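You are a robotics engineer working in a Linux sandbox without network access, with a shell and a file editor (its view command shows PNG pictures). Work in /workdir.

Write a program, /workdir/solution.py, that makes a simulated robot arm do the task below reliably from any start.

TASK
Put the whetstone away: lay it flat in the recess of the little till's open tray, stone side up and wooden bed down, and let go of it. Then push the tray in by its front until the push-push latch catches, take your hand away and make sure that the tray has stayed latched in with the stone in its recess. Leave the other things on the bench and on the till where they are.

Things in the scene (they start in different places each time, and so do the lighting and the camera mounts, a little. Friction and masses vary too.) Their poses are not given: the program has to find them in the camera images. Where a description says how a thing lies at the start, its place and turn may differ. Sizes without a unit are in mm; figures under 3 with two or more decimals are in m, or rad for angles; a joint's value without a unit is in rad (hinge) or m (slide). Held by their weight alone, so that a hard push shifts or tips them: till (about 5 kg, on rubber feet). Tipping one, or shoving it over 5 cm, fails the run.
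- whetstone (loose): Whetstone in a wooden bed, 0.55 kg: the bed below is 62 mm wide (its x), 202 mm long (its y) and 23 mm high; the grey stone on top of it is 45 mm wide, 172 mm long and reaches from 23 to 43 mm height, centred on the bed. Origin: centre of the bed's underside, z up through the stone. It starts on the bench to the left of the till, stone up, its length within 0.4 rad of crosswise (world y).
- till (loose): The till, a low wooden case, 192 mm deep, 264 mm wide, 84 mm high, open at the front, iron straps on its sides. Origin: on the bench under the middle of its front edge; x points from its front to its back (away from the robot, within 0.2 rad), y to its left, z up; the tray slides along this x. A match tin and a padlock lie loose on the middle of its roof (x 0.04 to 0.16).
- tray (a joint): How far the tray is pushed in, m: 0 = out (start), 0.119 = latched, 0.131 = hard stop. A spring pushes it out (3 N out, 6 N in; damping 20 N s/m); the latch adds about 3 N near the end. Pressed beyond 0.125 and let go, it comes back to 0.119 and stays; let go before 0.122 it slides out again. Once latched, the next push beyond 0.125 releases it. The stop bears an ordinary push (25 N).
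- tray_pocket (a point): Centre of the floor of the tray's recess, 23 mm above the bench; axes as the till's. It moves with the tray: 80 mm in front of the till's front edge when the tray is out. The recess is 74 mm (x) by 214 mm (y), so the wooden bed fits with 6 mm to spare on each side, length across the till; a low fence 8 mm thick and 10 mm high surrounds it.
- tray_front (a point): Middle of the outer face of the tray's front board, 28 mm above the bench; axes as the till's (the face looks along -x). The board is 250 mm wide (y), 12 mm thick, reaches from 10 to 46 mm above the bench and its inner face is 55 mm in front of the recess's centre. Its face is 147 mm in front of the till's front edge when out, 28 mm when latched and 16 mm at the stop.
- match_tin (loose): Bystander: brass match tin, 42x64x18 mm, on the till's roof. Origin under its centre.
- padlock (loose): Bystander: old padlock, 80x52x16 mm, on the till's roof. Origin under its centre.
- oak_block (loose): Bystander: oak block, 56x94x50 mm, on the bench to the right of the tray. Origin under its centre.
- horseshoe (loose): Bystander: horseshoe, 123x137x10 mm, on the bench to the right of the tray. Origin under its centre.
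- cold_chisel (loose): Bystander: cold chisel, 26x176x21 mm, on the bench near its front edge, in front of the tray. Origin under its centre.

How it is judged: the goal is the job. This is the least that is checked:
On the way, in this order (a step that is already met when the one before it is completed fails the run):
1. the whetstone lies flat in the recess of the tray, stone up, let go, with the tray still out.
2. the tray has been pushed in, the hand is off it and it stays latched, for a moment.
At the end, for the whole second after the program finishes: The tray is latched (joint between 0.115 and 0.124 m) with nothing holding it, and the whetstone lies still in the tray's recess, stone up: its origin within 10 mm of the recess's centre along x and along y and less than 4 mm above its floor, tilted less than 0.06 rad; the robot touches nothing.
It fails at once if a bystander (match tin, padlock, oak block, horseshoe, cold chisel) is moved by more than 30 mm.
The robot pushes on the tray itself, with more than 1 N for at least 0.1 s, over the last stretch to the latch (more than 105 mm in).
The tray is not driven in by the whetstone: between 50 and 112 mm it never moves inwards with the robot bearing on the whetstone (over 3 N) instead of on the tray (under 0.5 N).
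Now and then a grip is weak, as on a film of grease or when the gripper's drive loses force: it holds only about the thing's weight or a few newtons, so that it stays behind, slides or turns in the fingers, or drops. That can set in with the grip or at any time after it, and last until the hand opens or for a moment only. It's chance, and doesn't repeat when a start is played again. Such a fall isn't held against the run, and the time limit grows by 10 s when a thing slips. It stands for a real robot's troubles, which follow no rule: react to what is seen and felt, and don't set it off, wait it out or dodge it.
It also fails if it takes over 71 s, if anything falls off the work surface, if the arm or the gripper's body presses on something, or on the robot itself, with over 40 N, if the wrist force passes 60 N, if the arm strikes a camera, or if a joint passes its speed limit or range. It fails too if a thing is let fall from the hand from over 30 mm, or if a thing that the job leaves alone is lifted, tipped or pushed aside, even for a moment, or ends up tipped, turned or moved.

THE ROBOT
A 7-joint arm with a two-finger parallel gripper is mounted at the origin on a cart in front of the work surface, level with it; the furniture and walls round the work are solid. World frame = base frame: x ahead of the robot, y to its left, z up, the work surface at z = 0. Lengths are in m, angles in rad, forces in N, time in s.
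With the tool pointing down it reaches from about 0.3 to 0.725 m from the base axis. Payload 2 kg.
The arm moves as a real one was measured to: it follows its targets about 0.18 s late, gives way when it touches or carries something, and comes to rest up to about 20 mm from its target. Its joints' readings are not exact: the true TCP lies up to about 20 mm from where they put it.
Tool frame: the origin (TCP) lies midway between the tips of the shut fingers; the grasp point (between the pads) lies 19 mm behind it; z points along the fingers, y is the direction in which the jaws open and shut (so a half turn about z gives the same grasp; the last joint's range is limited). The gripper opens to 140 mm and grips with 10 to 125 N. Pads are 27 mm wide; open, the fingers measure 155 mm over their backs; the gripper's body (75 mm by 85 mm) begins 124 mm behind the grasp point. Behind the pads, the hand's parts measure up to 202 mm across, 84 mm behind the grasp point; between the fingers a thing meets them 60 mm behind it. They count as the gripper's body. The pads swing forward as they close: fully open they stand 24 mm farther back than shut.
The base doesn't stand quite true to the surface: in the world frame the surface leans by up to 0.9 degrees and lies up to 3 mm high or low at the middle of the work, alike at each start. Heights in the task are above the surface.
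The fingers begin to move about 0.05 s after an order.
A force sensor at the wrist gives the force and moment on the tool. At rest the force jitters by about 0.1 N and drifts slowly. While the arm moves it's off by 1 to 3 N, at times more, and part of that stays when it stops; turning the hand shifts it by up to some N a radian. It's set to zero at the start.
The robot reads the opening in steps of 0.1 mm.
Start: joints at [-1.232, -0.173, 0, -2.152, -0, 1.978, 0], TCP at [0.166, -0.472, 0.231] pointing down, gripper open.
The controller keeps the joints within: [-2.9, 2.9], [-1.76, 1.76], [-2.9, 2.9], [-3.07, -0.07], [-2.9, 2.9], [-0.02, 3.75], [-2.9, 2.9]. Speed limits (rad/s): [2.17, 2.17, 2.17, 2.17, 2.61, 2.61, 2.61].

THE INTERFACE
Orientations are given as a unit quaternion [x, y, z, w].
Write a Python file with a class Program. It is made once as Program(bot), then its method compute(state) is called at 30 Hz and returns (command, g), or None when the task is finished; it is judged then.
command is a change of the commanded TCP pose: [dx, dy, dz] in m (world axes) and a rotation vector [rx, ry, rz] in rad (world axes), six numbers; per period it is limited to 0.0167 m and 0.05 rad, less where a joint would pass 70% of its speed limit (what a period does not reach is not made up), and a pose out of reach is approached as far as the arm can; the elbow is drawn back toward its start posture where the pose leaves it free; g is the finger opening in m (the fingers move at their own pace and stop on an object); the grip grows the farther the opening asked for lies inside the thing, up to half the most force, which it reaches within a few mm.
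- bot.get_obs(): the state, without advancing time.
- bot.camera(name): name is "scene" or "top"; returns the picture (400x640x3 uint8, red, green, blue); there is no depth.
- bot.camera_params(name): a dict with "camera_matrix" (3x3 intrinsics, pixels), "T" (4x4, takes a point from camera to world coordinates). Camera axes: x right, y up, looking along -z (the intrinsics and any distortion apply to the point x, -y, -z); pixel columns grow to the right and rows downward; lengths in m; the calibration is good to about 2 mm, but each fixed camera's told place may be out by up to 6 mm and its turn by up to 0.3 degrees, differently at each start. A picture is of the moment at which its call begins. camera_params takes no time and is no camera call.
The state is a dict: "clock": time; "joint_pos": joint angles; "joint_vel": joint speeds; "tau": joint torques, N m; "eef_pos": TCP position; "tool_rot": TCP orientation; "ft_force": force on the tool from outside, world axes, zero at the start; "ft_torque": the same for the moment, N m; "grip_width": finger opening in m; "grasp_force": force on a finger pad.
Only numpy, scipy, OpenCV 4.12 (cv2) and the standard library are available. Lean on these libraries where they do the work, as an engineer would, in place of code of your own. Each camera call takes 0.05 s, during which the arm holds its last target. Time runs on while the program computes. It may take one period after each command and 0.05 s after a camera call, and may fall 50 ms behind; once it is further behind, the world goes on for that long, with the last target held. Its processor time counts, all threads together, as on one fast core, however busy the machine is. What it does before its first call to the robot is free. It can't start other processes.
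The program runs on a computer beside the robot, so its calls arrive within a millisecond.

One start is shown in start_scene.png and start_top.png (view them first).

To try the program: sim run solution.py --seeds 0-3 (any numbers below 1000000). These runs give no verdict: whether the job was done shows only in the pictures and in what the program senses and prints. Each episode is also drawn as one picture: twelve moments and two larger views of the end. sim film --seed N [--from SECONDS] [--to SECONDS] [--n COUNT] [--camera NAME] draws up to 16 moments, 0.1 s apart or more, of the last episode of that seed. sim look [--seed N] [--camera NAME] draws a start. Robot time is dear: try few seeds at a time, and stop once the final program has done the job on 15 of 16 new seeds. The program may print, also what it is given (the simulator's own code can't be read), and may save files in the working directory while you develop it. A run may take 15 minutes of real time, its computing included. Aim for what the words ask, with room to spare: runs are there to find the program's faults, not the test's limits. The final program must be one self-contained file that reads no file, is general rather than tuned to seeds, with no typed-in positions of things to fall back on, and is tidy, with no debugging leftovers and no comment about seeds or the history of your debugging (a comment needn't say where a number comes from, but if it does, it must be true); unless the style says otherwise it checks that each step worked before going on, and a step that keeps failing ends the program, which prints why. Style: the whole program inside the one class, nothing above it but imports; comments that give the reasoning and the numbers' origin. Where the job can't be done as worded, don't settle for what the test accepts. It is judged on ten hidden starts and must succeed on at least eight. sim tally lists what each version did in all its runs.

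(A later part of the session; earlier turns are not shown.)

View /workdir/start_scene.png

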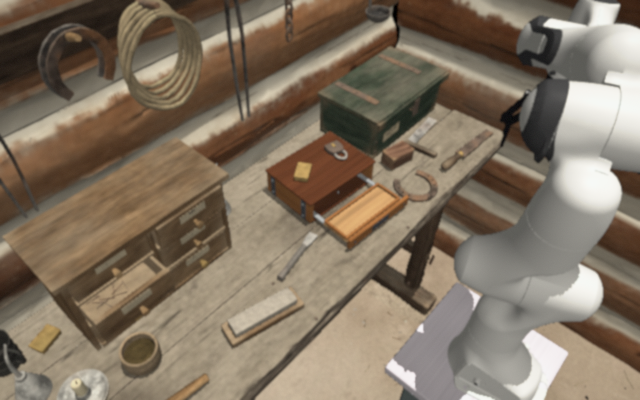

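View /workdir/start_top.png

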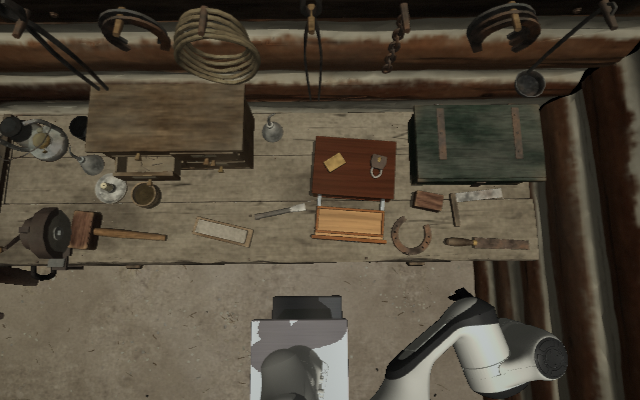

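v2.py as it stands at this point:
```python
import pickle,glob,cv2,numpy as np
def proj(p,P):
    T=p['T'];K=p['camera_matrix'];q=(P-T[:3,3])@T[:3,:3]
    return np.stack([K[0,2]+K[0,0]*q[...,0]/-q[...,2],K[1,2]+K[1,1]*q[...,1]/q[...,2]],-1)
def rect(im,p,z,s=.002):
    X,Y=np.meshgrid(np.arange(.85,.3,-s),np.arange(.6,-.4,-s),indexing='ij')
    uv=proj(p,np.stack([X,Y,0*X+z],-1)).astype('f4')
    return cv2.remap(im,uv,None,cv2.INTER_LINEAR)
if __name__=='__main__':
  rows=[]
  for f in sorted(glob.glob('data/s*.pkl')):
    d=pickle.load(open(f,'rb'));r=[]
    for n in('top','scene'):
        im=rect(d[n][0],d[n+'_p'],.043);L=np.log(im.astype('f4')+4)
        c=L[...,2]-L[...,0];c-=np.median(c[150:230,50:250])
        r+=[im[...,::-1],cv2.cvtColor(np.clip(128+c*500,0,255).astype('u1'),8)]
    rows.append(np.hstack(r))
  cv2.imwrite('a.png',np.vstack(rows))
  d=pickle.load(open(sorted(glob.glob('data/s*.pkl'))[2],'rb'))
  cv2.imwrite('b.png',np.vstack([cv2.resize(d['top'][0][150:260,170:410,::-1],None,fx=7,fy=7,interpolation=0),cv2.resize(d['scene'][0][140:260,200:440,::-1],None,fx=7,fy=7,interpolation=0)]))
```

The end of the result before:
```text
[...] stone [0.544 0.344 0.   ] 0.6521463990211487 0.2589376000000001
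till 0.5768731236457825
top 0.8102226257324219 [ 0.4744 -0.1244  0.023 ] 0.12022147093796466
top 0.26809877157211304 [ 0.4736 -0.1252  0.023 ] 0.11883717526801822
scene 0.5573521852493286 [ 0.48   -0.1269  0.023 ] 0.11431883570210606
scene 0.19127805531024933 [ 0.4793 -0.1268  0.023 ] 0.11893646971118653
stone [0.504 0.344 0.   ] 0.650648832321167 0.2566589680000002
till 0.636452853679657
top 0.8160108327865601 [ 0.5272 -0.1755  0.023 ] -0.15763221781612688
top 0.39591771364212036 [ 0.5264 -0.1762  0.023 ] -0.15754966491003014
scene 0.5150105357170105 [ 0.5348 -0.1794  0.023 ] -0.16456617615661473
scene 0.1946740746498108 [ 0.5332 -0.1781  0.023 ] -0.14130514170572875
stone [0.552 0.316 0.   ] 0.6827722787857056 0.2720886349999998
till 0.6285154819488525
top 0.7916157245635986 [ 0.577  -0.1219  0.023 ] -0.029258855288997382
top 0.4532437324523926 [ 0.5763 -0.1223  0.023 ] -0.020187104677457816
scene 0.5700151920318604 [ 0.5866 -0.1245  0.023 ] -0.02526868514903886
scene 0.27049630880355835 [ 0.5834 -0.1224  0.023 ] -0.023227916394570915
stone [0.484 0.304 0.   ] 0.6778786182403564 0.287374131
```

```bash
cd /workdir; mkdir -p logs; cat > exp1.py <<'E'
    def __init__(self, bot):
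        self.bot = bot
        self.cams = {}
        for n in self.CAMERAS:
            p = bot.camera_params(n); self.cams[n] = (np.array(p["camera_matrix"]), np.array(p["T"]))
        self.bench_tint = {}
        self.g = .14
        self.steps = self.job()
        self.log=[];self.pics=[];self.ref=None;self.tag=''
    def note(self,*a):
        self.tag=a[0]; print('%.2f'%self.state['clock'],*a)
    def snap(self,tag):
        self.pics.append((tag,self.state,{n:self.bot.camera(n) for n in self.CAMERAS}))
    def compute(self, state):
        self.state=state; self.pos=np.array(state['eef_pos']); self.rot=Rotation.from_quat(state['tool_rot']); self.force=np.array(state['ft_force'])
        if self.ref is None:
            self.ref=self.pos.copy(); self.ref_rot=self.rot; self.cmd=self.pos.copy(); self.trail=[(self.ref,self.rot)]*7
        c=next(self.steps,None)
        if c is None:
            import pickle,os
            pickle.dump((self.log,self.pics,self.cams),open('logs/e%d.pkl'%os.getpid(),'wb'));print(os.getpid())
            return None
        self.cmd=self.cmd+c[:3]
        self.log.append(dict(state,ref=self.ref,cmd=self.cmd,tag=self.tag,rerr=(self.ref_rot*self.rot.inv()).as_rotvec()))
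        return c,self.g
    def tick(self,p,r,gain):
        op,orot=self.trail.pop(0); self.trail.append((p,r))
        c=np.r_[p-self.ref,(r*self.ref_rot.inv()).as_rotvec()]+gain*np.r_[op-self.pos,(orot*self.rot.inv()).as_rotvec()]
        self.ref,self.ref_rot=p,r
        return c
    def move(self,p,r,T,gain=0):
        p0,r0=self.ref,self.ref_rot; v=(r*r0.inv()).as_rotvec()
        for u in np.linspace(0,1,int(T*30)+1)[1:]:
            s=u*u*(3-2*u)
            yield self.tick(p0+s*(p-p0),Rotation.from_rotvec(s*v)*r0,gain)
    def wait(self,T,gain=0):
        for _ in range(int(T*30)): yield self.tick(self.ref,self.ref_rot,gain)
    def touch(self,d,v,F,L,gain):
        f0=self.force.copy()
        for _ in range(int(L/v*30)):
            if -(self.force-f0)@d>F: return True
            yield self.tick(self.ref+d*v/30,self.ref_rot,gain)
    def job(self):
        np.set_printoptions(precision=4,suppress=True,linewidth=200)
        t={n:self.picture(n) for n in self.CAMERAS}
        self.snap('start')
        till=self.find_till(t)['top']
        st,_=self.search_stone(t['top'])
        st,_=self.fit({'top':self.greyness(t['top'])},st,[self.STONE],[.01,.01,0,0,0,.12])
        self.note('stone',st[1],st[0].as_rotvec())
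        H=Rotation.from_euler('xz',[np.pi,-np.pi/2]); Z=np.array([0,0,1.]); r=st[0]*H
        self.g=.025
        yield from self.move(st[1]+.16*Z,r,3)
        yield from self.move(st[1]+.09*Z,r,.7)
        self.note('w');yield from self.wait(.7)
        self.note('int');yield from self.wait(1.5,.08)
        self.snap('above')
        self.note('touch');yield from self.touch(-Z,.025,4,.08,.05)
        top=self.pos.copy();self.note('touched',top,self.force)
        yield from self.wait(.5); self.snap('touch')
        self.note('up');yield from self.move(top+.008*Z,r,.4)
        self.g=.11
        yield from self.wait(.7,.08)
        self.note('down');yield from self.move(top-.018*Z,r,.6,.05)
        yield from self.wait(.5,.08);self.snap('pre')
        self.note('close');self.g=.03
        yield from self.wait(1.5);self.snap('grasp')
        self.note('lift',self.pos,self.state['grip_width']);yield from self.move(self.ref+.07*Z,r,1,.05)
        yield from self.wait(.5,.08)
        r=till[0]*H;p=till[0].apply(self.POCKET)+till[1];p[2]=self.ref[2]
        self.note('carry');yield from self.move(p,r,2.5,.05)
        yield from self.wait(1,.08);self.snap('hover')
        self.note('step');yield from self.move(p+[.005,0,0],r,.3,.08);yield from self.wait(1.2,.08)
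        self.note('step');yield from self.move(p+[.005,.004,0],r,.3,.08);yield from self.wait(1.2,.08)
        self.note('step');yield from self.move(p+[.018,0,-.015],r,.4,.08);yield from self.wait(.6,.08)
        self.note('touch');yield from self.touch(-Z,.02,4,.05,.05)
        self.note('touched',self.pos,self.force);yield from self.wait(.5); self.snap('fence')
        yield from self.move(self.pos+.14*Z,r,1);yield from self.wait(.5); self.snap('high')
E
cat head.py vis.py exp1.py > e.py; sim run e.py --seeds 0-1; ls logs pics; python3 -c "import matplotlib"
```

```text
seed 0: ran (26.81 s, 0.24 s of it while the program computed)
  peaks (forces smoothed over 0.04 s; joint_speed as a share of its limit): {'wrist_N': 14.45, 'joint_speed': 0.44}
  printed:
    0.00 till 0.5820318460464478
    0.00 top 0.7811867594718933 [ 0.5531 -0.1281  0.023 ] 0.0249446000266278
    0.00 top 0.24882233142852783 [ 0.5517 -0.1285  0.023 ] 0.024231914050181467
    0.00 scene 0.4992077946662903 [ 0.5396 -0.1273  0.023 ] 0.014676837367090115
    0.00 scene 0.1252950131893158 [ 0.54   -0.1281  0.023 ] 0.020450268775105942
    0.00 stone [0.5696 0.2511 0.    ] [0.     0.     0.0953]
    4.14 w
    4.84 int
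    6.34 touch
    8.21 touched [0.5674 0.2511 0.0518] [-5.5345 -1.1374 14.6661]
    8.71 up
    9.91 down
    11.01 close
    12.61 lift [0.5826 0.2457 0.0282] 0.057408
    14.21 carry
    17.71 step
    19.31 step
    20.81 step
    21.81 touch
    23.31 touched [ 0.5717 -0.1289  0.0636] [-2.1204  0.9156  0.4312]
    1091
seed 1: ran (26.71 s, 0.17 s of it while the program computed)
  peaks (forces smoothed over 0.04 s; joint_speed as a share of its limit): {'wrist_N': 11.66, 'joint_speed': 0.55}
  printed:
    0.00 till 0.5766315460205078
    0.00 top 0.8117867708206177 [ 0.4744 -0.1245  0.023 ] 0.11980246100130418
    0.00 top 0.26935136318206787 [ 0.4737 -0.1253  0.023 ] 0.1172938394050391
    0.00 scene 0.5607579350471497 [ 0.4801 -0.127   0.023 ] 0.11472540277321991
    0.00 scene 0.190963476896286 [ 0.4796 -0.1264  0.023 ] 0.12027049127705701
    0.00 stone [0.5035 0.3427 0.    ] [0.     0.     0.0779]
    4.08 w
    4.78 int
    6.28 touch
    8.14 touched [0.5027 0.342  0.0513] [-1.7872 -1.5918 13.2182]
    8.64 up
    9.84 down
    10.94 close
    12.54 lift [0.5084 0.3444 0.0357] 0.041676
    14.14 carry
    17.64 step
    19.24 step
    20.74 step
    21.74 touch
    23.21 touched [ 0.4946 -0.1257  0.0668] [-0.7081  0.9745 -0.9507]
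    1092
seed 0 drawn, picture: /workdir/pics/film_8_0.png
seed 1 drawn, picture: /workdir/pics/film_8_1.png
2 run
logs:
e1091.pkl
e1092.pkl

pics:
film_8_0.png
film_8_1.png
look_1.png
Traceback (most recent call last):
  File "<string>", line 1, in <module>
    import matplotlib
ModuleNotFoundError: No module named 'matplotlib'
```

```bash
cd /workdir; cat > dump.py <<'E'
import pickle,sys,numpy as np
np.set_printoptions(precision=1,suppress=True,linewidth=220,formatter={'float':lambda x:'%6.1f'%x})
log,pics,cams=pickle.load(open(sys.argv[1],'rb'))[:3]
a,b,k=float(sys.argv[2]),float(sys.argv[3]),int(sys.argv[4])
for s in [s for s in log if a<=s['clock']<=b][::k]:
    print('%5.2f %-7s'%(s['clock'],s['tag'][:7]),s['eef_pos']*1e3,'err',(s['ref']-s['eef_pos'])*1e3,'c-p',(s['cmd']-s['eef_pos'])*1e3,'r',s['rerr']*1e3,'F',s['ft_force'],'M',s['ft_torque']*10,'%.1f %.0f'%(s['grip_width']*1e3,s['grasp_force']))
E
cat > show.py <<'E'
import pickle,sys,numpy as np,cv2
log,pics,cams=pickle.load(open(sys.argv[1],'rb'))[:3]
from v2 import proj
T=[]
for tag,st,ims in pics[1:]:
  c=[]
  for n in('scene','top'):
    if n not in ims: c.append(np.zeros((480,480,3),'u1'));continue
    p=st['eef_pos'].copy();p[2]=min(p[2],.06)
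    u,v=proj({'camera_matrix':cams[n][0],'T':cams[n][1]},p)
    im=cv2.resize(cv2.getRectSubPix(ims[n],(120,120),(float(u),float(v)))[...,::-1],None,fx=4,fy=4,interpolation=2)
    cv2.putText(im,tag,(5,20),0,.7,(0,255,0),2);cv2.circle(im,(240,240),3,(0,0,255),-1);c.append(im)
  T.append(np.vstack(c))
while len(T)%4:T.append(T[0]*0)
cv2.imwrite(sys.argv[2],np.vstack([np.hstack(T[i:i+4]) for i in range(0,len(T),4)]))
E
python3 dump.py logs/e1091.pkl 2 25 4; python3 show.py logs/e1091.pkl a.png;python3 show.py logs/e1092.pkl b.png
```

View /workdir/a.png

View /workdir/b.png

```text
 2.01 stone   [ 347.0 -150.7  199.8] err [  41.0   76.7   -8.9] c-p [  41.0   76.7   -8.9] r [ -10.6  -22.3  -47.7] F [   0.6   -0.7    0.0] M [  -0.0   -0.7    0.0] 25.0 0
 2.14 stone   [ 369.9 -103.3  194.8] err [  44.6   76.8   -8.4] c-p [  44.6   76.8   -8.4] r [   1.5  -19.4  -45.9] F [  -0.7    1.1    0.2] M [   0.4   -1.5   -0.0] 25.0 0
 2.27 stone   [ 390.0  -58.4  189.4] err [  50.4   78.1   -7.4] c-p [  50.4   78.1   -7.4] r [  20.5  -13.7  -43.3] F [   0.7    0.8    0.3] M [   0.9   -0.4   -0.0] 25.0 0
 2.41 stone   [ 411.9  -14.2  185.8] err [  53.1   78.1   -8.0] c-p [  53.1   78.1   -8.0] r [  35.6   -5.7  -40.4] F [   0.6    0.1   -0.6] M [   1.0   -0.4    0.1] 25.0 0
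 2.54 stone   [ 435.3   31.5  182.7] err [  52.7   73.6   -8.8] c-p [  52.7   73.6   -8.8] r [  35.5    3.0  -36.1] F [  -1.9    0.1    0.2] M [   1.7   -0.6   -0.0] 25.0 0
 2.67 stone   [ 457.6   71.8  179.6] err [  51.5   70.9   -9.3] c-p [  51.5   70.9   -9.3] r [  42.4    6.0  -34.1] F [   0.4    0.7   -0.7] M [   1.7   -0.7    0.0] 25.0 0
 2.81 stone   [ 478.8  108.9  176.8] err [  48.8   67.1   -9.7] c-p [  48.8   67.1   -9.7] r [  48.5    7.8  -33.3] F [   0.4    0.2   -0.8] M [   1.9   -0.6    0.1] 25.0 0
 2.94 stone   [ 499.5  143.5  174.8] err [  43.8   60.6  -10.3] c-p [  43.8   60.6  -10.3] r [  47.8   11.0  -32.3] F [   0.9    1.2   -0.3] M [   2.0   -0.5   -0.0] 25.0 0
 3.08 stone   [ 520.6  177.2  172.2] err [  35.1   49.2   -9.8] c-p [  35.1   49.2   -9.8] r [  36.2   19.0  -31.0] F [   0.2    1.8    0.9] M [   2.0   -0.5    0.1] 25.0 0
 3.21 stone   [ 539.7  207.2  168.1] err [  24.7   34.8   -7.2] c-p [  24.7   34.8   -7.2] r [  17.5   25.6  -27.9] F [  -0.1   -0.1    0.1] M [   1.9   -1.0    0.1] 25.0 0
 3.34 stone   [ 553.1  229.3  162.8] err [  15.9   20.8   -2.7] c-p [  15.9   20.8   -2.7] r [   3.7   21.7  -23.6] F [   0.5   -0.2   -0.7] M [   1.5   -0.8   -0.0] 25.0 0
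 3.48 stone   [ 561.2  243.8  158.1] err [   8.3    7.3    0.2] c-p [   8.3    7.3    0.2] r [  -4.3   13.4  -19.3] F [   0.3    1.0   -0.5] M [   1.4   -1.0    0.0] 25.0 0
 3.61 stone   [ 565.8  250.8  155.0] err [   3.8    0.4   -8.8] c-p [   3.8    0.4   -8.8] r [  -8.2    8.1  -17.9] F [   0.1    0.7   -0.9] M [   1.1   -0.9    0.0] 25.0 0
 3.74 stone   [ 566.9  249.8  150.3] err [   2.7    1.3  -22.8] c-p [   2.7    1.3  -22.8] r [  -2.1    4.1  -16.6] F [  -0.2   -0.1    0.0] M [   0.7   -0.8    0.1] 25.0 0
 3.88 stone   [ 565.1  247.3  141.1] err [   4.4    3.8  -33.0] c-p [   4.4    3.8  -33.0] r [   6.2   -7.7  -14.9] F [   0.3    0.3    0.9] M [   0.4   -0.5   -0.0] 25.0 0
 4.01 stone   [ 565.1  247.6  125.1] err [   4.5    3.6  -31.3] c-p [   4.5    3.6  -31.3] r [   6.0  -15.1  -14.1] F [   0.0    0.8    0.3] M [   0.7   -1.3    0.1] 25.0 0
 4.14 w       [ 564.8  248.6  105.5] err [   4.8    2.6  -15.5] c-p [   4.8    2.6  -15.5] r [   2.8  -20.7  -13.8] F [   0.1   -1.1   -1.0] M [   0.8   -1.4    0.0] 25.0 0
 4.28 w       [ 564.3  248.7   90.9] err [   5.3    2.4   -0.9] c-p [   5.3    2.4   -0.9] r [   3.1  -25.9  -13.3] F [   0.2   -0.1   -0.8] M [   0.7   -1.3    0.0] 25.0 0
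 4.41 w       [ 564.9  247.8   86.2] err [   4.7    3.4    3.8] c-p [   4.7    3.4    3.8] r [   8.4  -25.6  -13.1] F [  -0.5    0.1   -0.1] M [   0.3   -1.2    0.0] 25.0 0
 4.54 w       [ 565.9  247.3   84.8] err [   3.7    3.8    5.2] c-p [   3.7    3.8    5.2] r [  13.6  -22.0  -14.1] F [   0.1    0.3   -0.1] M [   0.9   -1.3   -0.0] 25.0 0
 4.67 w       [ 566.5  246.9   83.3] err [   3.1    4.2    6.7] c-p [   3.1    4.2    6.7] r [  17.9  -20.1  -13.4] F [  -0.3   -0.1   -0.3] M [   1.1   -1.2    0.0] 25.0 0
 4.81 w       [ 566.6  246.8   82.3] err [   3.0    4.3    7.7] c-p [   3.0    4.3    7.7] r [  19.6  -19.8   -9.4] F [  -0.3   -0.1   -0.3] M [   1.0   -1.3   -0.0] 25.0 0
 4.94 int     [ 566.7  246.8   82.2] err [   2.9    4.4    7.8] c-p [   3.8    5.8   10.3] r [  20.7  -19.3   -4.7] F [  -0.0    0.1   -0.2] M [   0.9   -1.1   -0.0] 25.0 0
 5.08 int     [ 567.7  247.9   83.2] err [   1.9    3.2    6.8] c-p [   3.6    5.9   11.6] r [  18.0  -16.0    1.3] F [  -0.0   -0.4   -0.7] M [   0.9   -1.2    0.1] 25.0 0
 5.21 int     [ 569.4  249.7   85.7] err [   0.2    1.4    4.3] c-p [   2.2    4.7   10.8] r [  12.9  -10.3    8.1] F [  -0.1   -0.6   -0.3] M [   0.8   -1.1   -0.0] 25.0 0
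 5.34 int     [ 570.9  251.2   88.6] err [  -1.3   -0.1    1.4] c-p [   0.4    3.3    8.7] r [   7.9   -5.1   10.6] F [  -0.1    0.2   -0.2] M [   0.9   -1.0    0.0] 25.0 0
 5.47 int     [ 572.0  252.1   91.0] err [  -2.4   -1.0   -1.0] c-p [  -1.3    2.2    6.3] r [   3.9   -1.7    9.2] F [  -0.1   -0.0    0.0] M [   0.7   -1.0    0.0] 25.0 0
 5.61 int     [ 572.6  252.4   92.0] err [  -3.0   -1.3   -2.0] c-p [  -2.8    1.5    4.7] r [   1.2   -0.0    6.5] F [   0.0    0.2    0.1] M [   0.7   -1.0    0.0] 25.0 0
 5.74 int     [ 572.4  252.3   91.7] err [  -2.8   -1.1   -1.7] c-p [  -3.6    1.3    4.4] r [  -0.1    0.5    3.8] F [   0.3   -0.2    0.1] M [   0.6   -1.0   -0.1] 25.0 0
 5.88 int     [ 571.6  251.9   90.8] err [  -2.0   -0.7   -0.8] c-p [  -3.5    1.4    5.0] r [  -0.3    0.3    1.8] F [   0.2   -0.1    0.0] M [   0.7   -0.9    0.0] 25.0 0
 6.01 int     [ 570.7  251.5   90.0] err [  -1.1   -0.3    0.0] c-p [  -3.0    1.7    5.7] r [   0.0   -0.1    0.5] F [   0.1    0.3   -0.1] M [   0.6   -0.9    0.0] 25.0 0
 6.14 int     [ 570.0  251.2   89.7] err [  -0.4   -0.1    0.3] c-p [  -2.5    1.9    6.1] r [   0.5   -0.2   -0.2] F [  -0.1    0.3   -0.3] M [   0.7   -0.9    0.0] 25.0 0
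 6.28 int     [ 569.5  251.0   89.8] err [   0.0    0.1    0.2] c-p [  -2.1    2.1    6.1] r [   0.8    0.0   -0.4] F [   0.0    0.2   -0.4] M [   0.7   -0.9    0.1] 25.0 0
 6.51 touch   [ 569.3  250.8   90.2] err [   0.3    0.3   -2.7] c-p [  -1.9    2.3    3.2] r [   1.2    0.5   -0.4] F [  -0.1    0.1   -0.2] M [   0.6   -0.9    0.0] 25.0 0
 6.64 touch   [ 569.4  250.9   89.8] err [   0.2    0.3   -5.6] c-p [  -1.9    2.3    0.2] r [   1.0    1.2   -0.3] F [   0.2    0.2    0.1] M [   0.8   -0.9   -0.0] 25.0 0
 6.78 touch   [ 569.1  250.5   87.9] err [   0.5    0.7   -7.0] c-p [  -1.5    2.9   -1.4] r [   1.0    2.0   -0.1] F [  -0.1    0.1   -0.2] M [   0.7   -0.9   -0.0] 25.0 0
 6.91 touch   [ 568.3  249.9   85.3] err [   1.3    1.3   -7.8] c-p [  -0.5    3.6   -2.5] r [   1.3    2.4   -0.0] F [  -0.4    0.5    0.3] M [   0.7   -0.8   -0.0] 25.0 0
 7.04 touch   [ 567.5  249.4   82.9] err [   2.1    1.7   -8.7] c-p [   0.6    4.4   -3.9] r [   1.6    2.9    0.0] F [  -0.1   -0.1   -0.0] M [   0.6   -0.8   -0.0] 25.0 0
 7.17 touch   [ 566.8  249.1   80.6] err [   2.8    2.1   -9.7] c-p [   1.9    5.2   -5.6] r [   1.8    3.4    0.1] F [  -0.2    0.4    0.2] M [   0.7   -0.9    0.0] 25.0 0
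 7.31 touch   [ 566.2  248.8   78.2] err [   3.4    2.3  -10.7] c-p [   3.0    5.8   -7.5] r [   1.7    3.9    0.1] F [   0.2    0.0   -0.1] M [   0.6   -0.8   -0.0] 25.0 0
 7.44 touch   [ 566.3  249.0   74.8] err [   3.3    2.2  -10.7] c-p [   3.7    6.2   -8.4] r [   1.4    3.8    0.1] F [  -0.2    0.3   -0.3] M [   0.6   -0.8    0.0] 25.0 0
 7.58 touch   [ 566.7  249.3   70.5] err [   2.9    1.8   -9.7] c-p [   3.9    6.2   -8.3] r [   0.9    3.1    0.0] F [   0.3    0.4   -0.4] M [   0.7   -0.9    0.0] 25.0 0
 7.71 touch   [ 567.1  249.6   65.7] err [   2.5    1.5   -8.2] c-p [   4.0    6.2   -7.5] r [   0.6    2.2   -0.0] F [  -0.0    0.6   -0.3] M [   0.7   -0.9    0.0] 25.0 0
 7.84 touch   [ 566.7  249.9   61.3] err [   2.9    1.3   -7.2] c-p [   4.9    6.2   -6.7] r [   0.8   -0.5   -0.2] F [  -1.5   -0.1    0.8] M [   0.1    1.9    0.1] 25.0 0
 7.97 touch   [ 566.3  250.4   57.8] err [   3.3    0.7   -7.0] c-p [   6.0    5.9   -6.8] r [   1.1   -2.3   -0.4] F [  -1.7   -0.3    0.2] M [   0.4    1.5    0.0] 25.0 0
 8.11 touch   [ 566.4  250.9   54.3] err [   3.2    0.3   -6.8] c-p [   6.5    5.5   -6.8] r [   1.0   -3.0   -0.5] F [  -1.3    0.0    0.4] M [   0.5    1.5    0.0] 25.0 0
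 8.24 touched [ 567.4  251.2   51.9] err [   2.2   -0.0   -6.1] c-p [   5.8    5.2   -6.2] r [  -0.1   -1.2    0.1] F [  -4.1   -1.4    5.5] M [  -3.9    9.2   -0.1] 25.0 3
 8.38 touched [ 567.3  251.1   51.8] err [   2.3   -0.0   -6.0] c-p [   5.9    5.2   -6.1] r [   0.1   -1.3    0.5] F [  -3.9   -1.3    8.1] M [  -3.3    9.7   -0.1] 25.0 4
 8.51 touched [ 567.3  251.1   51.9] err [   2.3   -0.0   -6.0] c-p [   5.9    5.2   -6.1] r [   0.2   -1.3    0.6] F [  -3.8   -1.1    8.1] M [  -3.2    9.3   -0.0] 25.0 4
 8.64 touched [ 567.3  251.1   51.9] err [   2.3   -0.0   -6.0] c-p [   5.9    5.2   -6.1] r [   0.2   -1.4    0.6] F [  -3.9   -1.2    8.1] M [  -3.0    9.0   -0.1] 25.0 4
 8.88 up      [ 567.3  251.1   51.9] err [   2.0   -0.0   -3.9] c-p [   5.6    5.2   -3.9] r [   0.2   -1.4    0.5] F [  -3.6   -1.2    7.9] M [  -2.8    8.6   -0.2] 25.0 4
 9.01 up      [ 567.3  251.2   51.9] err [   0.9   -0.0    2.6] c-p [   4.5    5.2    2.5] r [   0.1   -1.4    0.5] F [  -3.3   -1.0    6.5] M [  -2.7    7.8   -0.1] 25.0 4
 9.14 up      [ 567.3  251.2   52.1] err [   0.1   -0.1    7.4] c-p [   3.7    5.1    7.3] r [  -0.1   -1.3    0.4] F [  -2.7   -0.9    3.2] M [  -2.6    6.4   -0.0] 25.0 2
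 9.28 up      [ 567.3  251.3   52.2] err [   0.1   -0.2    7.6] c-p [   3.9    5.0    8.1] r [  -0.4   -1.3    0.5] F [  -7.1   -2.1    2.6] M [  -4.7   19.4   -0.2] 27.3 2
 9.41 up      [ 563.2  252.6   50.7] err [   4.2   -1.5    9.0] c-p [   9.0    3.4   11.9] r [  -0.8   -8.5    0.3] F [  -6.2   -0.9   -0.9] M [  -1.3   10.5   -0.2] 59.9 0
 9.54 up      [ 560.9  254.1   50.0] err [   6.5   -3.0    9.8] c-p [  13.1    1.2   15.8] r [  -0.2  -10.7   -2.0] F [  -9.4   -1.5    0.6] M [  -2.0   15.2   -0.3] 93.1 0
 9.68 up      [ 561.3  254.9   52.0] err [   6.2   -3.7    7.8] c-p [  14.9   -0.7   16.6] r [  -0.8   -7.7   -2.8] F [  -9.1   -1.4   -0.7] M [  -1.0   16.2    0.0] 110.0 0
 9.81 up      [ 561.8  254.9   53.4] err [   5.6   -3.8    6.4] c-p [  16.2   -2.0   17.4] r [  -1.4   -5.6   -2.9] F [ -10.3   -0.8   -1.6] M [  -0.5   18.7    0.3] 110.0 0
 9.94 down    [ 561.9  254.8   53.8] err [   5.5   -3.7    5.1] c-p [  17.5   -2.9   17.7] r [  -1.6   -5.2   -3.5] F [ -11.1   -0.3   -1.8] M [  -0.0   20.3    0.6] 110.0 0
10.07 down    [ 562.1  254.3   54.4] err [   5.4   -3.2   -1.3] c-p [  18.4   -3.1   12.4] r [  -1.3   -5.1   -3.9] F [ -11.8   -0.0   -1.5] M [   0.4   21.5    0.8] 110.0 0
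10.21 down    [ 562.1  254.1   54.4] err [   5.4   -3.0   -9.8] c-p [  19.5   -3.5    4.8] r [  -0.9   -5.1   -4.5] F [ -12.3    0.2    0.5] M [   1.0   21.2    1.0] 110.0 0
10.34 down    [ 562.0  253.8   54.2] err [   5.4   -2.7  -17.2] c-p [  20.6   -3.7   -2.7] r [   0.0   -5.0   -5.3] F [ -11.6    0.7    2.5] M [   2.2   18.9    1.2] 110.0 0
10.47 down    [ 561.9  252.8   53.8] err [   5.5   -1.6  -20.0] c-p [  21.8   -3.1   -7.2] r [   1.6   -5.4   -5.0] F [  -9.0    1.1    2.4] M [   2.5   14.6    1.1] 110.0 0
10.61 down    [ 561.9  250.1   52.2] err [   5.5    1.0  -18.4] c-p [  23.6   -0.5  -10.3] r [   3.4   -6.3   -3.6] F [ -10.7   -0.2    3.6] M [   1.2   16.5    1.1] 110.0 0
10.74 down    [ 561.9  248.2   49.5] err [   5.5    3.0  -15.7] c-p [  25.4    2.2  -12.9] r [   4.2   -6.1   -1.9] F [ -12.1   -0.8    5.0] M [   0.1   18.1    1.1] 110.0 0
10.88 down    [ 562.1  247.1   45.4] err [   5.4    4.0  -11.6] c-p [  26.9    4.4  -13.0] r [   4.4   -5.4   -0.5] F [ -11.9   -1.1    2.9] M [  -0.6   18.0    0.8] 110.0 0
11.01 close   [ 564.0  246.5   37.7] err [   3.4    4.6   -3.9] c-p [  26.2    6.1   -7.3] r [   3.4   -3.1    1.8] F [  -4.8    0.0   -1.6] M [   0.8    8.7    0.4] 110.0 0
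11.24 close   [ 574.6  244.7   25.8] err [  -7.2    6.4    8.0] c-p [  15.6    7.9    4.6] r [  -2.3   13.4    7.1] F [  -0.1    0.3   -1.0] M [   0.5   -0.9    0.0] 91.8 0
11.38 close   [ 581.6  245.4   27.7] err [ -14.2    5.7    6.1] c-p [   8.6    7.2    2.7] r [  -6.3   24.8    8.8] F [  -6.7   -2.5   10.2] M [  -6.0   27.2    1.2] 59.3 39
11.51 close   [ 582.6  245.8   28.2] err [ -15.2    5.4    5.6] c-p [   7.6    6.8    2.1] r [  -7.0   26.2    8.7] F [  -1.1   -0.6    0.8] M [  -2.2    5.9    0.0] 57.4 64
11.64 close   [ 582.6  245.8   28.2] err [ -15.2    5.4    5.6] c-p [   7.6    6.8    2.2] r [  -7.0   26.2    8.7] F [  -1.3   -0.7    0.9] M [  -2.1    5.6    0.1] 57.4 64
11.78 close   [ 582.6  245.8   28.2] err [ -15.2    5.4    5.6] c-p [   7.6    6.8    2.2] r [  -7.0   26.2    8.7] F [  -1.1   -0.5    0.9] M [  -1.8    5.8    0.1] 57.4 64
11.91 close   [ 582.6  245.8   28.2] err [ -15.2    5.4    5.6] c-p [   7.6    6.8    2.2] r [  -6.8   26.2    8.6] F [  -1.2   -0.6    1.2] M [  -1.8    6.0   -0.1] 57.4 64
12.04 close   [ 582.6  245.8   28.2] err [ -15.2    5.4    5.6] c-p [   7.6    6.8    2.2] r [  -6.6   26.3    8.7] F [  -1.2   -0.6    1.3] M [  -2.0    6.2    0.1] 57.4 64
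12.18 close   [ 582.6  245.8   28.2] err [ -15.2    5.4    5.6] c-p [   7.6    6.8    2.2] r [  -6.5   26.3    8.7] F [  -1.3   -0.7    1.6] M [  -2.1    6.5    0.1] 57.4 64
12.31 close   [ 582.6  245.8   28.2] err [ -15.2    5.4    5.6] c-p [   7.6    6.8    2.2] r [  -6.5   26.3    8.7] F [  -1.4   -0.6    1.9] M [  -2.1    6.7    0.1] 57.4 64
12.44 close   [ 582.6  245.7   28.2] err [ -15.2    5.4    5.6] c-p [   7.6    6.8    2.2] r [  -6.6   26.3    8.7] F [  -1.4   -0.5    2.1] M [  -2.1    6.7    0.1] 57.4 64
12.57 close   [ 582.6  245.7   28.2] err [ -15.2    5.4    5.6] c-p [   7.6    6.8    2.2] r [  -6.5   26.3    8.4] F [  -1.4   -0.3    1.3] M [  -1.4    4.4    0.4] 57.4 64
12.81 lift    [ 582.6  245.8   28.2] err [ -15.2    5.3    9.0] c-p [   4.6    7.9    6.7] r [  -6.1   26.5    7.8] F [  -0.7   -0.2    0.8] M [  -1.4    3.7    0.2] 58.9 41
12.94 lift    [ 582.7  245.9   28.2] err [ -15.2    5.2   17.8] c-p [   1.5    8.8   16.7] r [  -6.0   26.7    7.6] F [  -1.0   -1.3   -0.0] M [  -4.3    3.9    0.1] 58.9 41
13.07 lift    [ 583.1  247.1   31.0] err [ -15.6    4.0   27.5] c-p [  -2.0    8.6   27.8] r [  -6.8   26.4    7.0] F [  -0.5    1.3    2.1] M [   3.8    4.2    1.5] 45.8 5
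13.21 lift    [ 584.2  250.5   38.1] err [ -16.8    0.6   34.2] c-p [  -6.5    5.4   36.3] r [  -9.2   29.8    3.9] F [   0.5   -0.1   -4.7] M [   0.6   -1.3   -0.0] 42.0 69
13.34 lift    [ 578.2  250.2   40.5] err [ -10.8    0.9   45.2] c-p [  -3.1    5.9   50.7] r [  -2.6   13.3    1.8] F [   0.4    0.0  -11.6] M [  -0.3    2.3   -0.0] 42.0 70
13.47 lift    [ 569.6  248.6   44.0] err [  -2.2    2.5   52.5] c-p [   4.3    7.9   63.7] r [   6.5  -10.3    0.8] F [  -4.7   -0.3  -13.1] M [  -1.3    9.9    0.2] 42.0 70
13.61 lift    [ 561.3  248.3   56.3] err [   6.2    2.8   46.6] c-p [  13.4    8.7   64.5] r [  12.5  -27.6   -1.3] F [  -4.8   -0.8   -9.4] M [  -1.6    7.5    0.0] 42.0 69
13.74 lift    [ 569.5  252.9   82.8] err [  -2.0   -1.8   21.0] c-p [   5.6    4.2   44.5] r [   2.2   -1.6   -2.9] F [  -0.7    0.7   -3.9] M [   1.1   -2.6   -0.1] 42.0 69
13.88 lift    [ 577.8  255.3  107.2] err [ -10.4   -4.2   -3.4] c-p [  -5.3    0.6   21.2] r [  -7.4   23.5   -1.4] F [  -0.0    0.7   -3.0] M [   1.0   -2.3    0.0] 42.0 69
14.01 lift    [ 577.7  254.4  116.7] err [ -10.3   -3.2  -12.9] c-p [  -8.7    0.3    8.4] r [  -8.2   27.2   -0.4] F [  -0.1    0.1   -3.0] M [   0.2   -0.8   -0.0] 42.0 69
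14.14 lift    [ 574.7  253.0  116.0] err [  -7.3   -1.9  -12.2] c-p [  -8.4    1.0    4.9] r [  -4.9   18.9    0.3] F [   0.1    0.5   -4.8] M [   0.2   -0.7    0.0] 42.0 69
14.28 carry   [ 571.6  251.9  113.5] err [  -4.3   -2.5   -9.7] c-p [  -6.6    0.0    4.9] r [  -2.3   10.9    0.6] F [  -0.0   -0.1   -4.6] M [   0.3   -0.9    0.0] 42.0 69
14.41 carry   [ 569.1  250.7  110.1] err [  -2.0   -8.9   -6.3] c-p [  -4.9   -6.4    6.8] r [  -0.2    4.4   -0.0] F [   0.5    0.0   -4.8] M [   0.9   -1.2    0.0] 42.0 69
14.54 carry   [ 567.2  247.3  107.1] err [  -0.7  -18.2   -3.3] c-p [  -3.7  -15.6    8.9] r [   2.5   -1.4   -0.7] F [  -0.2    0.5   -4.8] M [   1.6   -1.2    0.0] 42.0 69
14.68 carry   [ 566.8  239.2  104.0] err [  -1.0  -27.6   -0.2] c-p [  -4.0  -24.9   11.7] r [   6.3   -7.5   -3.2] F [  -0.1    1.0   -4.8] M [   2.0   -1.4    0.0] 42.0 69
14.81 carry   [ 567.2  225.5  100.5] err [  -2.3  -35.2    3.3] c-p [  -5.3  -32.5   15.6] r [  10.0  -15.3   -5.6] F [   0.4    1.6   -4.1] M [   2.3   -2.2   -0.0] 42.0 69
14.94 carry   [ 566.8  205.6   98.9] err [  -2.9  -39.7    4.9] c-p [  -6.1  -37.0   18.2] r [  12.3  -23.3   -7.0] F [  -0.5    0.3   -5.2] M [   2.0   -2.6    0.0] 42.0 69
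15.07 carry   [ 565.6  181.1   99.8] err [  -2.8  -42.2    4.0] c-p [  -6.3  -38.9   18.1] r [  12.6  -28.3   -7.7] F [  -0.3    1.0   -4.3] M [   1.3   -2.5   -0.1] 42.0 69
15.21 carry   [ 564.7  154.5  102.0] err [  -3.1  -44.3    1.8] c-p [  -6.7  -40.2   16.4] r [  10.0  -26.1   -8.1] F [  -0.2    0.0   -4.3] M [   1.1   -2.7   -0.0] 42.0 69
15.34 carry   [ 563.0  126.4  103.9] err [  -2.6  -46.2   -0.1] c-p [  -6.5  -41.0   14.6] r [   6.7  -21.9   -8.5] F [  -0.6   -0.0   -5.6] M [   0.8   -2.3    0.0] 42.0 69
15.47 carry   [ 560.6   97.4  104.8] err [  -1.5  -47.5   -1.1] c-p [  -5.2  -41.2   13.5] r [   3.8  -18.3   -8.9] F [   0.1   -0.0   -4.4] M [   0.6   -2.0    0.1] 42.0 69
15.61 carry   [ 557.9   67.8  105.0] err [  -0.0  -47.9   -1.3] c-p [  -3.5  -40.7   13.1] r [   1.3  -15.4   -9.1] F [   1.2   -0.1   -4.4] M [   0.5   -2.0    0.0] 42.0 69
15.74 carry   [ 555.4   38.1  104.9] err [   1.2  -47.4   -1.1] c-p [  -1.6  -39.3   13.0] r [  -0.8  -13.1   -9.0] F [   1.4    0.2   -4.1] M [   0.1   -1.7   -0.0] 42.0 69
15.88 carry   [ 553.3    9.1  104.8] err [   2.2  -45.9   -1.0] c-p [   0.1  -37.0   12.9] r [  -2.6  -11.0   -8.6] F [   0.6    0.1   -5.1] M [  -0.1   -1.6    0.0] 42.0 69
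16.01 carry   [ 551.7  -18.6  104.7] err [   2.8  -43.3   -0.9] c-p [   1.7  -33.9   12.8] r [  -4.1   -9.1   -8.0] F [  -0.6    0.0   -3.7] M [  -0.4   -1.5   -0.1] 42.0 69
16.14 carry   [ 550.4  -44.4  104.7] err [   3.2  -39.7   -0.9] c-p [   3.0  -29.9   12.7] r [  -5.2   -7.2   -7.1] F [   0.8   -0.1   -5.0] M [  -0.7   -1.6   -0.0] 42.0 69
16.27 carry   [ 548.7  -67.5  105.0] err [   4.1  -35.0   -1.2] c-p [   4.9  -25.2   12.2] r [  -6.2   -4.7   -6.1] F [   0.5   -0.9   -5.2] M [  -0.8   -1.6   -0.0] 42.0 69
16.41 carry   [ 546.6  -87.2  105.2] err [   5.6  -29.3   -1.4] c-p [   7.7  -19.7   11.7] r [  -7.1   -2.4   -4.8] F [  -0.5   -1.0   -4.3] M [  -1.0   -1.5    0.0] 42.0 69
16.54 carry   [ 544.5 -102.9  105.4] err [   7.4  -22.5   -1.6] c-p [  11.0  -13.5   11.2] r [  -7.8   -0.3   -3.3] F [  -0.3   -0.1   -4.9] M [  -1.2   -1.2   -0.0] 42.0 69
16.68 carry   [ 542.8 -114.2  105.5] err [   8.9  -14.3   -1.7] c-p [  14.3   -6.2   10.7] r [  -8.0    1.5   -1.5] F [  -0.3    0.1   -4.4] M [  -1.2   -1.0    0.0] 42.0 69
16.81 carry   [ 541.9 -121.0  105.9] err [   9.8   -7.6   -2.1] c-p [  18.3   -1.2    9.7] r [  -7.7    2.8    0.4] F [  -0.0   -0.3   -4.8] M [  -1.2   -0.6    0.0] 42.0 69
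16.94 carry   [ 543.1 -123.7  106.5] err [   8.6   -4.9   -2.7] c-p [  20.1   -0.3    8.3] r [  -6.9    4.8    1.6] F [  -0.1   -0.6   -4.9] M [  -0.8   -0.6   -0.0] 42.0 69
17.07 carry   [ 546.2 -124.2  106.5] err [   5.5   -4.4   -2.7] c-p [  19.2   -1.2    7.4] r [  -5.8    6.5    0.9] F [   0.3   -0.1   -4.1] M [  -0.2   -0.8    0.0] 42.0 69
17.21 carry   [ 549.6 -124.5  105.5] err [   2.1   -4.1   -1.7] c-p [  16.8   -2.2    7.7] r [  -5.0    6.8   -0.3] F [   0.1    0.1   -4.9] M [   0.0   -1.1   -0.0] 42.0 69
17.34 carry   [ 552.3 -125.3  104.0] err [  -0.5   -3.2   -0.2] c-p [  14.3   -2.5    9.0] r [  -4.5    6.2   -0.2] F [   0.1   -0.2   -5.1] M [  -0.2   -1.1   -0.0] 42.0 69
17.48 carry   [ 554.0 -126.5  102.8] err [  -2.3   -2.0    1.0] c-p [  12.0   -2.1   10.4] r [  -4.4    5.5    1.0] F [   0.2   -0.1   -5.2] M [  -0.5   -1.0   -0.0] 42.0 69
17.61 carry   [ 554.9 -127.3  102.2] err [  -3.2   -1.2    1.6] c-p [  10.2   -1.8   11.4] r [  -4.8    5.5    2.2] F [  -0.1    0.1   -5.3] M [  -0.3   -1.0   -0.0] 42.0 69
17.84 step    [ 555.4 -127.6  102.4] err [  -3.1   -0.9    1.4] c-p [   9.2   -1.8   11.8] r [  -6.2    6.5    3.0] F [  -0.2    0.2   -5.0] M [  -0.2   -0.8    0.0] 42.0 69
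17.98 step    [ 555.5 -127.4  102.4] err [  -0.1   -1.1    1.4] c-p [  11.0   -2.3   12.2] r [  -6.7    6.7    3.0] F [  -0.4    0.2   -4.9] M [  -0.4   -0.6    0.0] 42.0 69
18.11 step    [ 556.5 -127.0  103.0] err [   0.2   -1.5    0.8] c-p [  10.1   -3.1   11.9] r [  -7.0    8.3    2.1] F [  -0.3    0.2   -4.9] M [  -0.3   -0.6    0.0] 42.0 69
18.24 step    [ 558.5 -126.8  103.9] err [  -1.7   -1.7   -0.1] c-p [   7.2   -3.9   11.1] r [  -6.5   10.7    0.3] F [  -0.4   -0.3   -5.1] M [  -0.1   -0.9   -0.0] 42.0 69
18.38 step    [ 559.3 -127.2  104.1] err [  -2.6   -1.3   -0.3] c-p [   5.6   -4.0   10.8] r [  -4.5   11.0   -2.4] F [   0.1    0.0   -4.5] M [  -0.2   -0.9   -0.0] 42.0 69
18.51 step    [ 559.3 -128.0  103.7] err [  -2.5   -0.5    0.0] c-p [   4.9   -3.4   11.1] r [  -2.4   10.1   -4.5] F [  -0.0   -0.0   -4.6] M [  -0.2   -0.8   -0.0] 42.0 69
18.64 step    [ 559.1 -128.7  103.4] err [  -2.4    0.2    0.4] c-p [   4.2   -2.7   11.6] r [  -0.8    9.2   -6.0] F [  -0.1    0.1   -4.7] M [  -0.1   -0.8   -0.0] 42.0 69
18.77 step    [ 559.1 -129.1  103.1] err [  -2.3    0.6    0.6] c-p [   3.5   -2.1   12.0] r [   0.1    8.6   -7.2] F [  -0.1    0.1   -4.8] M [  -0.1   -0.8   -0.0] 42.0 69
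18.91 step    [ 559.1 -129.3  103.1] err [  -2.4    0.8    0.7] c-p [   2.8   -1.8   12.3] r [   0.5    8.4   -8.2] F [   0.2   -0.0   -4.8] M [  -0.1   -0.9    0.0] 42.0 69
19.04 step    [ 558.7 -129.1  103.2] err [  -1.9    0.6    0.6] c-p [   2.5   -1.7   12.4] r [   0.2    6.6   -8.9] F [   0.0   -0.2   -4.8] M [  -0.1   -1.0   -0.1] 42.0 69
19.18 step    [ 558.0 -128.9  103.3] err [  -1.3    0.4    0.5] c-p [   2.6   -1.8   12.4] r [  -0.5    4.3   -9.5] F [   0.0    0.3   -4.7] M [   0.1   -0.9    0.0] 42.0 69
19.31 step    [ 557.6 -128.8  103.5] err [  -0.8    0.4    0.3] c-p [   2.8   -1.6   12.4] r [  -1.1    2.4   -9.9] F [  -0.1    0.2   -4.9] M [   0.0   -1.0    0.0] 42.0 69
19.44 step    [ 557.2 -128.7  103.6] err [  -0.5    2.5    0.2] c-p [   2.9    0.6   12.4] r [  -1.5    1.2  -10.2] F [  -0.0    0.1   -4.9] M [  -0.1   -1.1    0.0] 42.0 69
19.57 step    [ 557.1 -128.1  103.5] err [  -0.4    3.6    0.3] c-p [   2.9    1.6   12.5] r [  -1.8    0.4  -10.3] F [   0.3   -0.0   -4.7] M [  -0.4   -1.2    0.1] 42.0 69
19.71 step    [ 557.4 -126.2  103.4] err [  -0.6    1.6    0.4] c-p [   2.5   -0.2   12.7] r [  -1.5   -0.2   -8.2] F [  -0.0    0.1   -4.5] M [   0.1   -1.2    0.0] 42.0 69
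19.84 step    [ 557.7 -124.5  103.4] err [  -0.9   -0.0    0.4] c-p [   1.9   -1.8   12.9] r [  -1.2   -0.6   -5.9] F [  -0.1    0.1   -5.0] M [   0.2   -1.2    0.1] 42.0 69
19.98 step    [ 557.7 -124.1  103.4] err [  -1.0   -0.4    0.4] c-p [   1.5   -2.2   13.0] r [  -0.7   -0.7   -3.5] F [   0.1    0.0   -4.6] M [   0.2   -1.2    0.0] 42.0 69
20.11 step    [ 557.6 -124.5  103.3] err [  -0.9    0.0    0.4] c-p [   1.3   -1.9   13.2] r [  -0.4   -0.8   -1.5] F [   0.3    0.0   -4.7] M [   0.1   -1.2   -0.0] 42.0 69
20.24 step    [ 557.5 -125.0  103.3] err [  -0.8    0.5    0.5] c-p [   1.2   -1.3   13.4] r [  -0.2   -0.9   -0.1] F [  -0.1    0.1   -4.7] M [  -0.1   -1.2    0.0] 42.0 69
20.38 step    [ 557.5 -125.2  103.3] err [  -0.7    0.7    0.5] c-p [   1.0   -0.9   13.5] r [  -0.1   -1.0    0.5] F [   0.1   -0.0   -4.7] M [  -0.0   -1.2    0.0] 42.0 69
20.51 step    [ 557.5 -125.1  103.3] err [  -0.8    0.5    0.5] c-p [   0.7   -0.8   13.7] r [  -0.1   -1.0    0.7] F [   0.2    0.1   -4.8] M [  -0.0   -1.3   -0.0] 42.0 69
20.64 step    [ 557.5 -124.8  103.3] err [  -0.8    0.3    0.5] c-p [   0.4   -0.9   13.9] r [  -0.2   -1.0    0.5] F [   0.3   -0.1   -4.8] M [   0.0   -1.3    0.0] 42.0 69
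20.77 step    [ 557.6 -124.7  103.3] err [  -0.8    0.1    0.5] c-p [   0.1   -1.0   14.0] r [  -0.2   -1.0    0.3] F [   0.1    0.1   -4.8] M [   0.0   -1.3    0.0] 42.0 69
20.91 step    [ 557.6 -124.6  103.3] err [   2.5   -0.9   -3.4] c-p [   3.2   -2.1   10.3] r [  -0.2   -1.0    0.2] F [   0.2    0.1   -4.8] M [   0.1   -1.3   -0.0] 42.0 69
21.04 step    [ 557.5 -124.7  103.2] err [   8.8   -2.8  -10.5] c-p [   9.3   -3.9    3.3] r [  -0.4   -1.1    0.2] F [   0.2    0.1   -4.4] M [  -0.0   -1.6    0.0] 42.0 69
21.18 step    [ 557.2 -125.0  101.1] err [  12.5   -3.5  -12.3] c-p [  13.7   -4.8    1.0] r [  -1.1   -4.3    0.9] F [  -0.2   -0.0   -4.1] M [   0.2   -0.8    0.0] 42.0 69
21.31 step    [ 558.2 -125.9   96.2] err [  11.5   -2.6   -7.5] c-p [  15.2   -4.5    4.4] r [  -2.0  -10.6    1.7] F [  -0.5    0.4   -5.1] M [   0.0   -1.4    0.0] 42.0 69
21.44 step    [ 560.2 -126.8   91.5] err [   9.5   -1.8   -2.8] c-p [  16.4   -4.2    7.8] r [  -2.6  -16.0    2.2] F [  -0.2    0.3   -4.8] M [  -0.1   -1.6   -0.0] 42.0 69
21.57 step    [ 562.6 -127.4   89.0] err [   7.1   -1.2   -0.2] c-p [  16.6   -4.1   10.0] r [  -2.7  -17.8    2.2] F [   0.0    0.5   -5.3] M [  -0.1   -2.0   -0.0] 42.0 69
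21.71 step    [ 564.9 -127.8   88.4] err [   4.8   -0.7    0.4] c-p [  16.1   -3.9   10.7] r [  -2.5  -17.0    2.0] F [  -0.0    0.1   -5.1] M [  -0.0   -1.8    0.1] 42.0 69
21.84 touch   [ 567.1 -128.1   88.7] err [   2.6   -0.4   -1.3] c-p [  14.8   -3.7    9.1] r [  -1.9  -13.3    1.8] F [   0.5    0.4   -4.4] M [  -0.0   -1.8   -0.0] 42.0 69
21.98 touch   [ 568.9 -128.4   89.0] err [   0.9   -0.1   -4.3] c-p [  13.4   -3.5    6.1] r [  -1.1   -8.5    1.8] F [  -0.2    0.2   -4.4] M [   0.0   -1.5    0.0] 42.0 69
22.11 touch   [ 570.3 -128.7   88.2] err [  -0.5    0.2   -6.1] c-p [  12.0   -3.2    4.1] r [  -0.6   -5.2    1.8] F [   0.1   -0.0   -4.4] M [  -0.0   -1.4    0.0] 42.0 69
22.24 touch   [ 571.3 -129.0   85.9] err [  -1.6    0.4   -6.4] c-p [  10.7   -2.8    3.4] r [  -0.2   -3.6    1.8] F [  -0.3    0.2   -4.5] M [   0.0   -1.3   -0.0] 42.0 69
22.38 touch   [ 572.1 -129.2   82.9] err [  -2.4    0.7   -6.1] c-p [   9.4   -2.5    3.4] r [  -0.1   -3.1    1.8] F [   0.1    0.8   -4.5] M [   0.1   -1.2    0.0] 42.0 69
22.51 touch   [ 572.8 -129.3   79.8] err [  -3.1    0.8   -5.7] c-p [   8.2   -2.2    3.6] r [  -0.0   -2.8    1.8] F [   0.0    0.3   -4.5] M [  -0.0   -1.3    0.1] 42.0 69
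22.64 touch   [ 573.4 -129.5   77.1] err [  -3.7    1.0   -5.6] c-p [   6.9   -1.9    3.5] r [   0.1   -2.5    1.8] F [  -0.3   -0.1   -4.8] M [  -0.0   -1.2    0.0] 42.0 69
22.77 touch   [ 573.9 -129.6   74.5] err [  -4.2    1.1   -5.7] c-p [   5.6   -1.5    3.2] r [   0.2   -2.0    1.8] F [   0.2   -0.1   -4.8] M [  -0.0   -1.5    0.1] 42.0 69
22.91 touch   [ 573.8 -129.6   71.7] err [  -4.1    1.1   -5.6] c-p [   4.8   -1.4    3.1] r [   0.2   -1.4    1.8] F [   0.0    0.4   -4.1] M [  -0.1   -1.4    0.1] 42.0 69
23.04 touch   [ 573.1 -129.4   68.8] err [  -3.4    0.9   -5.4] c-p [   4.8   -1.4    3.2] r [   0.2   -1.2    1.8] F [  -0.1   -0.3   -4.4] M [  -0.1   -1.3    0.0] 42.0 69
23.18 touch   [ 572.2 -129.1   65.9] err [  -2.5    0.6   -5.2] c-p [   5.2   -1.4    3.3] r [   0.2   -1.0    1.7] F [  -0.4    0.3   -5.0] M [   0.0   -1.1   -0.1] 42.0 69
23.31 touched [ 571.7 -128.9   63.6] err [  -1.9    0.4   -4.8] c-p [   5.4   -1.6    3.5] r [   0.4   -0.3    1.3] F [  -2.1    0.9    0.4] M [  -1.3    4.2   -0.7] 42.0 70
23.44 touched [ 572.0 -129.1   63.6] err [  -2.3    0.6   -4.9] c-p [   5.0   -1.4    3.5] r [   1.6    0.8    0.2] F [  -1.0    0.8   -1.4] M [  -0.5    1.4   -0.4] 42.0 70
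23.57 touched [ 572.1 -129.1   63.6] err [  -2.4    0.6   -4.8] c-p [   4.9   -1.4    3.5] r [   1.6    1.1    0.1] F [  -1.1    0.8   -0.8] M [  -0.4    2.1   -0.5] 42.0 70
23.71 touched [ 572.1 -129.1   63.6] err [  -2.4    0.6   -4.8] c-p [   4.9   -1.4    3.5] r [   1.5    1.1    0.0] F [  -1.1    0.7   -0.9] M [  -0.4    2.2   -0.6] 42.0 70
23.94 touched [ 572.1 -129.2   63.6] err [  -2.3    0.6   -3.0] c-p [   5.0   -1.4    5.4] r [   1.4    1.1   -0.0] F [  -1.0    0.8   -0.6] M [  -0.3    2.3   -0.6] 42.0 70
24.07 touched [ 572.1 -129.2   63.6] err [  -2.1    0.6   10.2] c-p [   5.2   -1.4   18.6] r [   1.4    1.1   -0.0] F [  -1.1    0.8   -0.9] M [  -0.4    2.4   -0.7] 42.0 70
24.21 touched [ 572.4 -129.3   64.3] err [  -2.0    0.6   32.0] c-p [   5.3   -1.4   40.4] r [   1.7    2.3   -0.1] F [  -0.1    0.2   -5.1] M [   0.6   -0.6   -0.0] 42.0 69
24.34 touched [ 575.5 -129.9   70.5] err [  -4.7    1.1   53.5] c-p [   2.6   -0.9   61.9] r [   3.4   11.9   -0.1] F [  -0.0   -0.5   -5.7] M [  -0.1   -1.2   -0.0] 42.0 69
24.48 touched [ 578.7 -130.2   89.6] err [  -7.4    1.3   63.0] c-p [  -0.1   -0.7   71.4] r [   3.6   17.1   -0.6] F [  -0.6   -0.3   -6.1] M [   0.1   -0.7    0.0] 42.0 69
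24.61 touched [ 580.6 -130.2  119.7] err [  -8.9    1.1   58.5] c-p [  -1.6   -0.9   66.8] r [   2.7   19.1   -1.1] F [   1.2   -0.1   -4.4] M [   0.1   -0.8   -0.0] 42.0 69
24.74 touched [ 581.5 -130.1  152.4] err [  -9.5    1.0   44.1] c-p [  -2.2   -1.0   52.5] r [   2.4   23.3   -1.5] F [  -1.1   -0.9   -4.2] M [   0.1   -0.5    0.0] 42.0 69
24.88 touched [ 581.4 -130.0  179.5] err [  -9.3    0.8   24.1] c-p [  -2.0   -1.2   32.5] r [   2.6   27.5   -1.9] F [  -0.3    0.8   -3.2] M [   0.1   -0.1    0.0] 42.0 69
```

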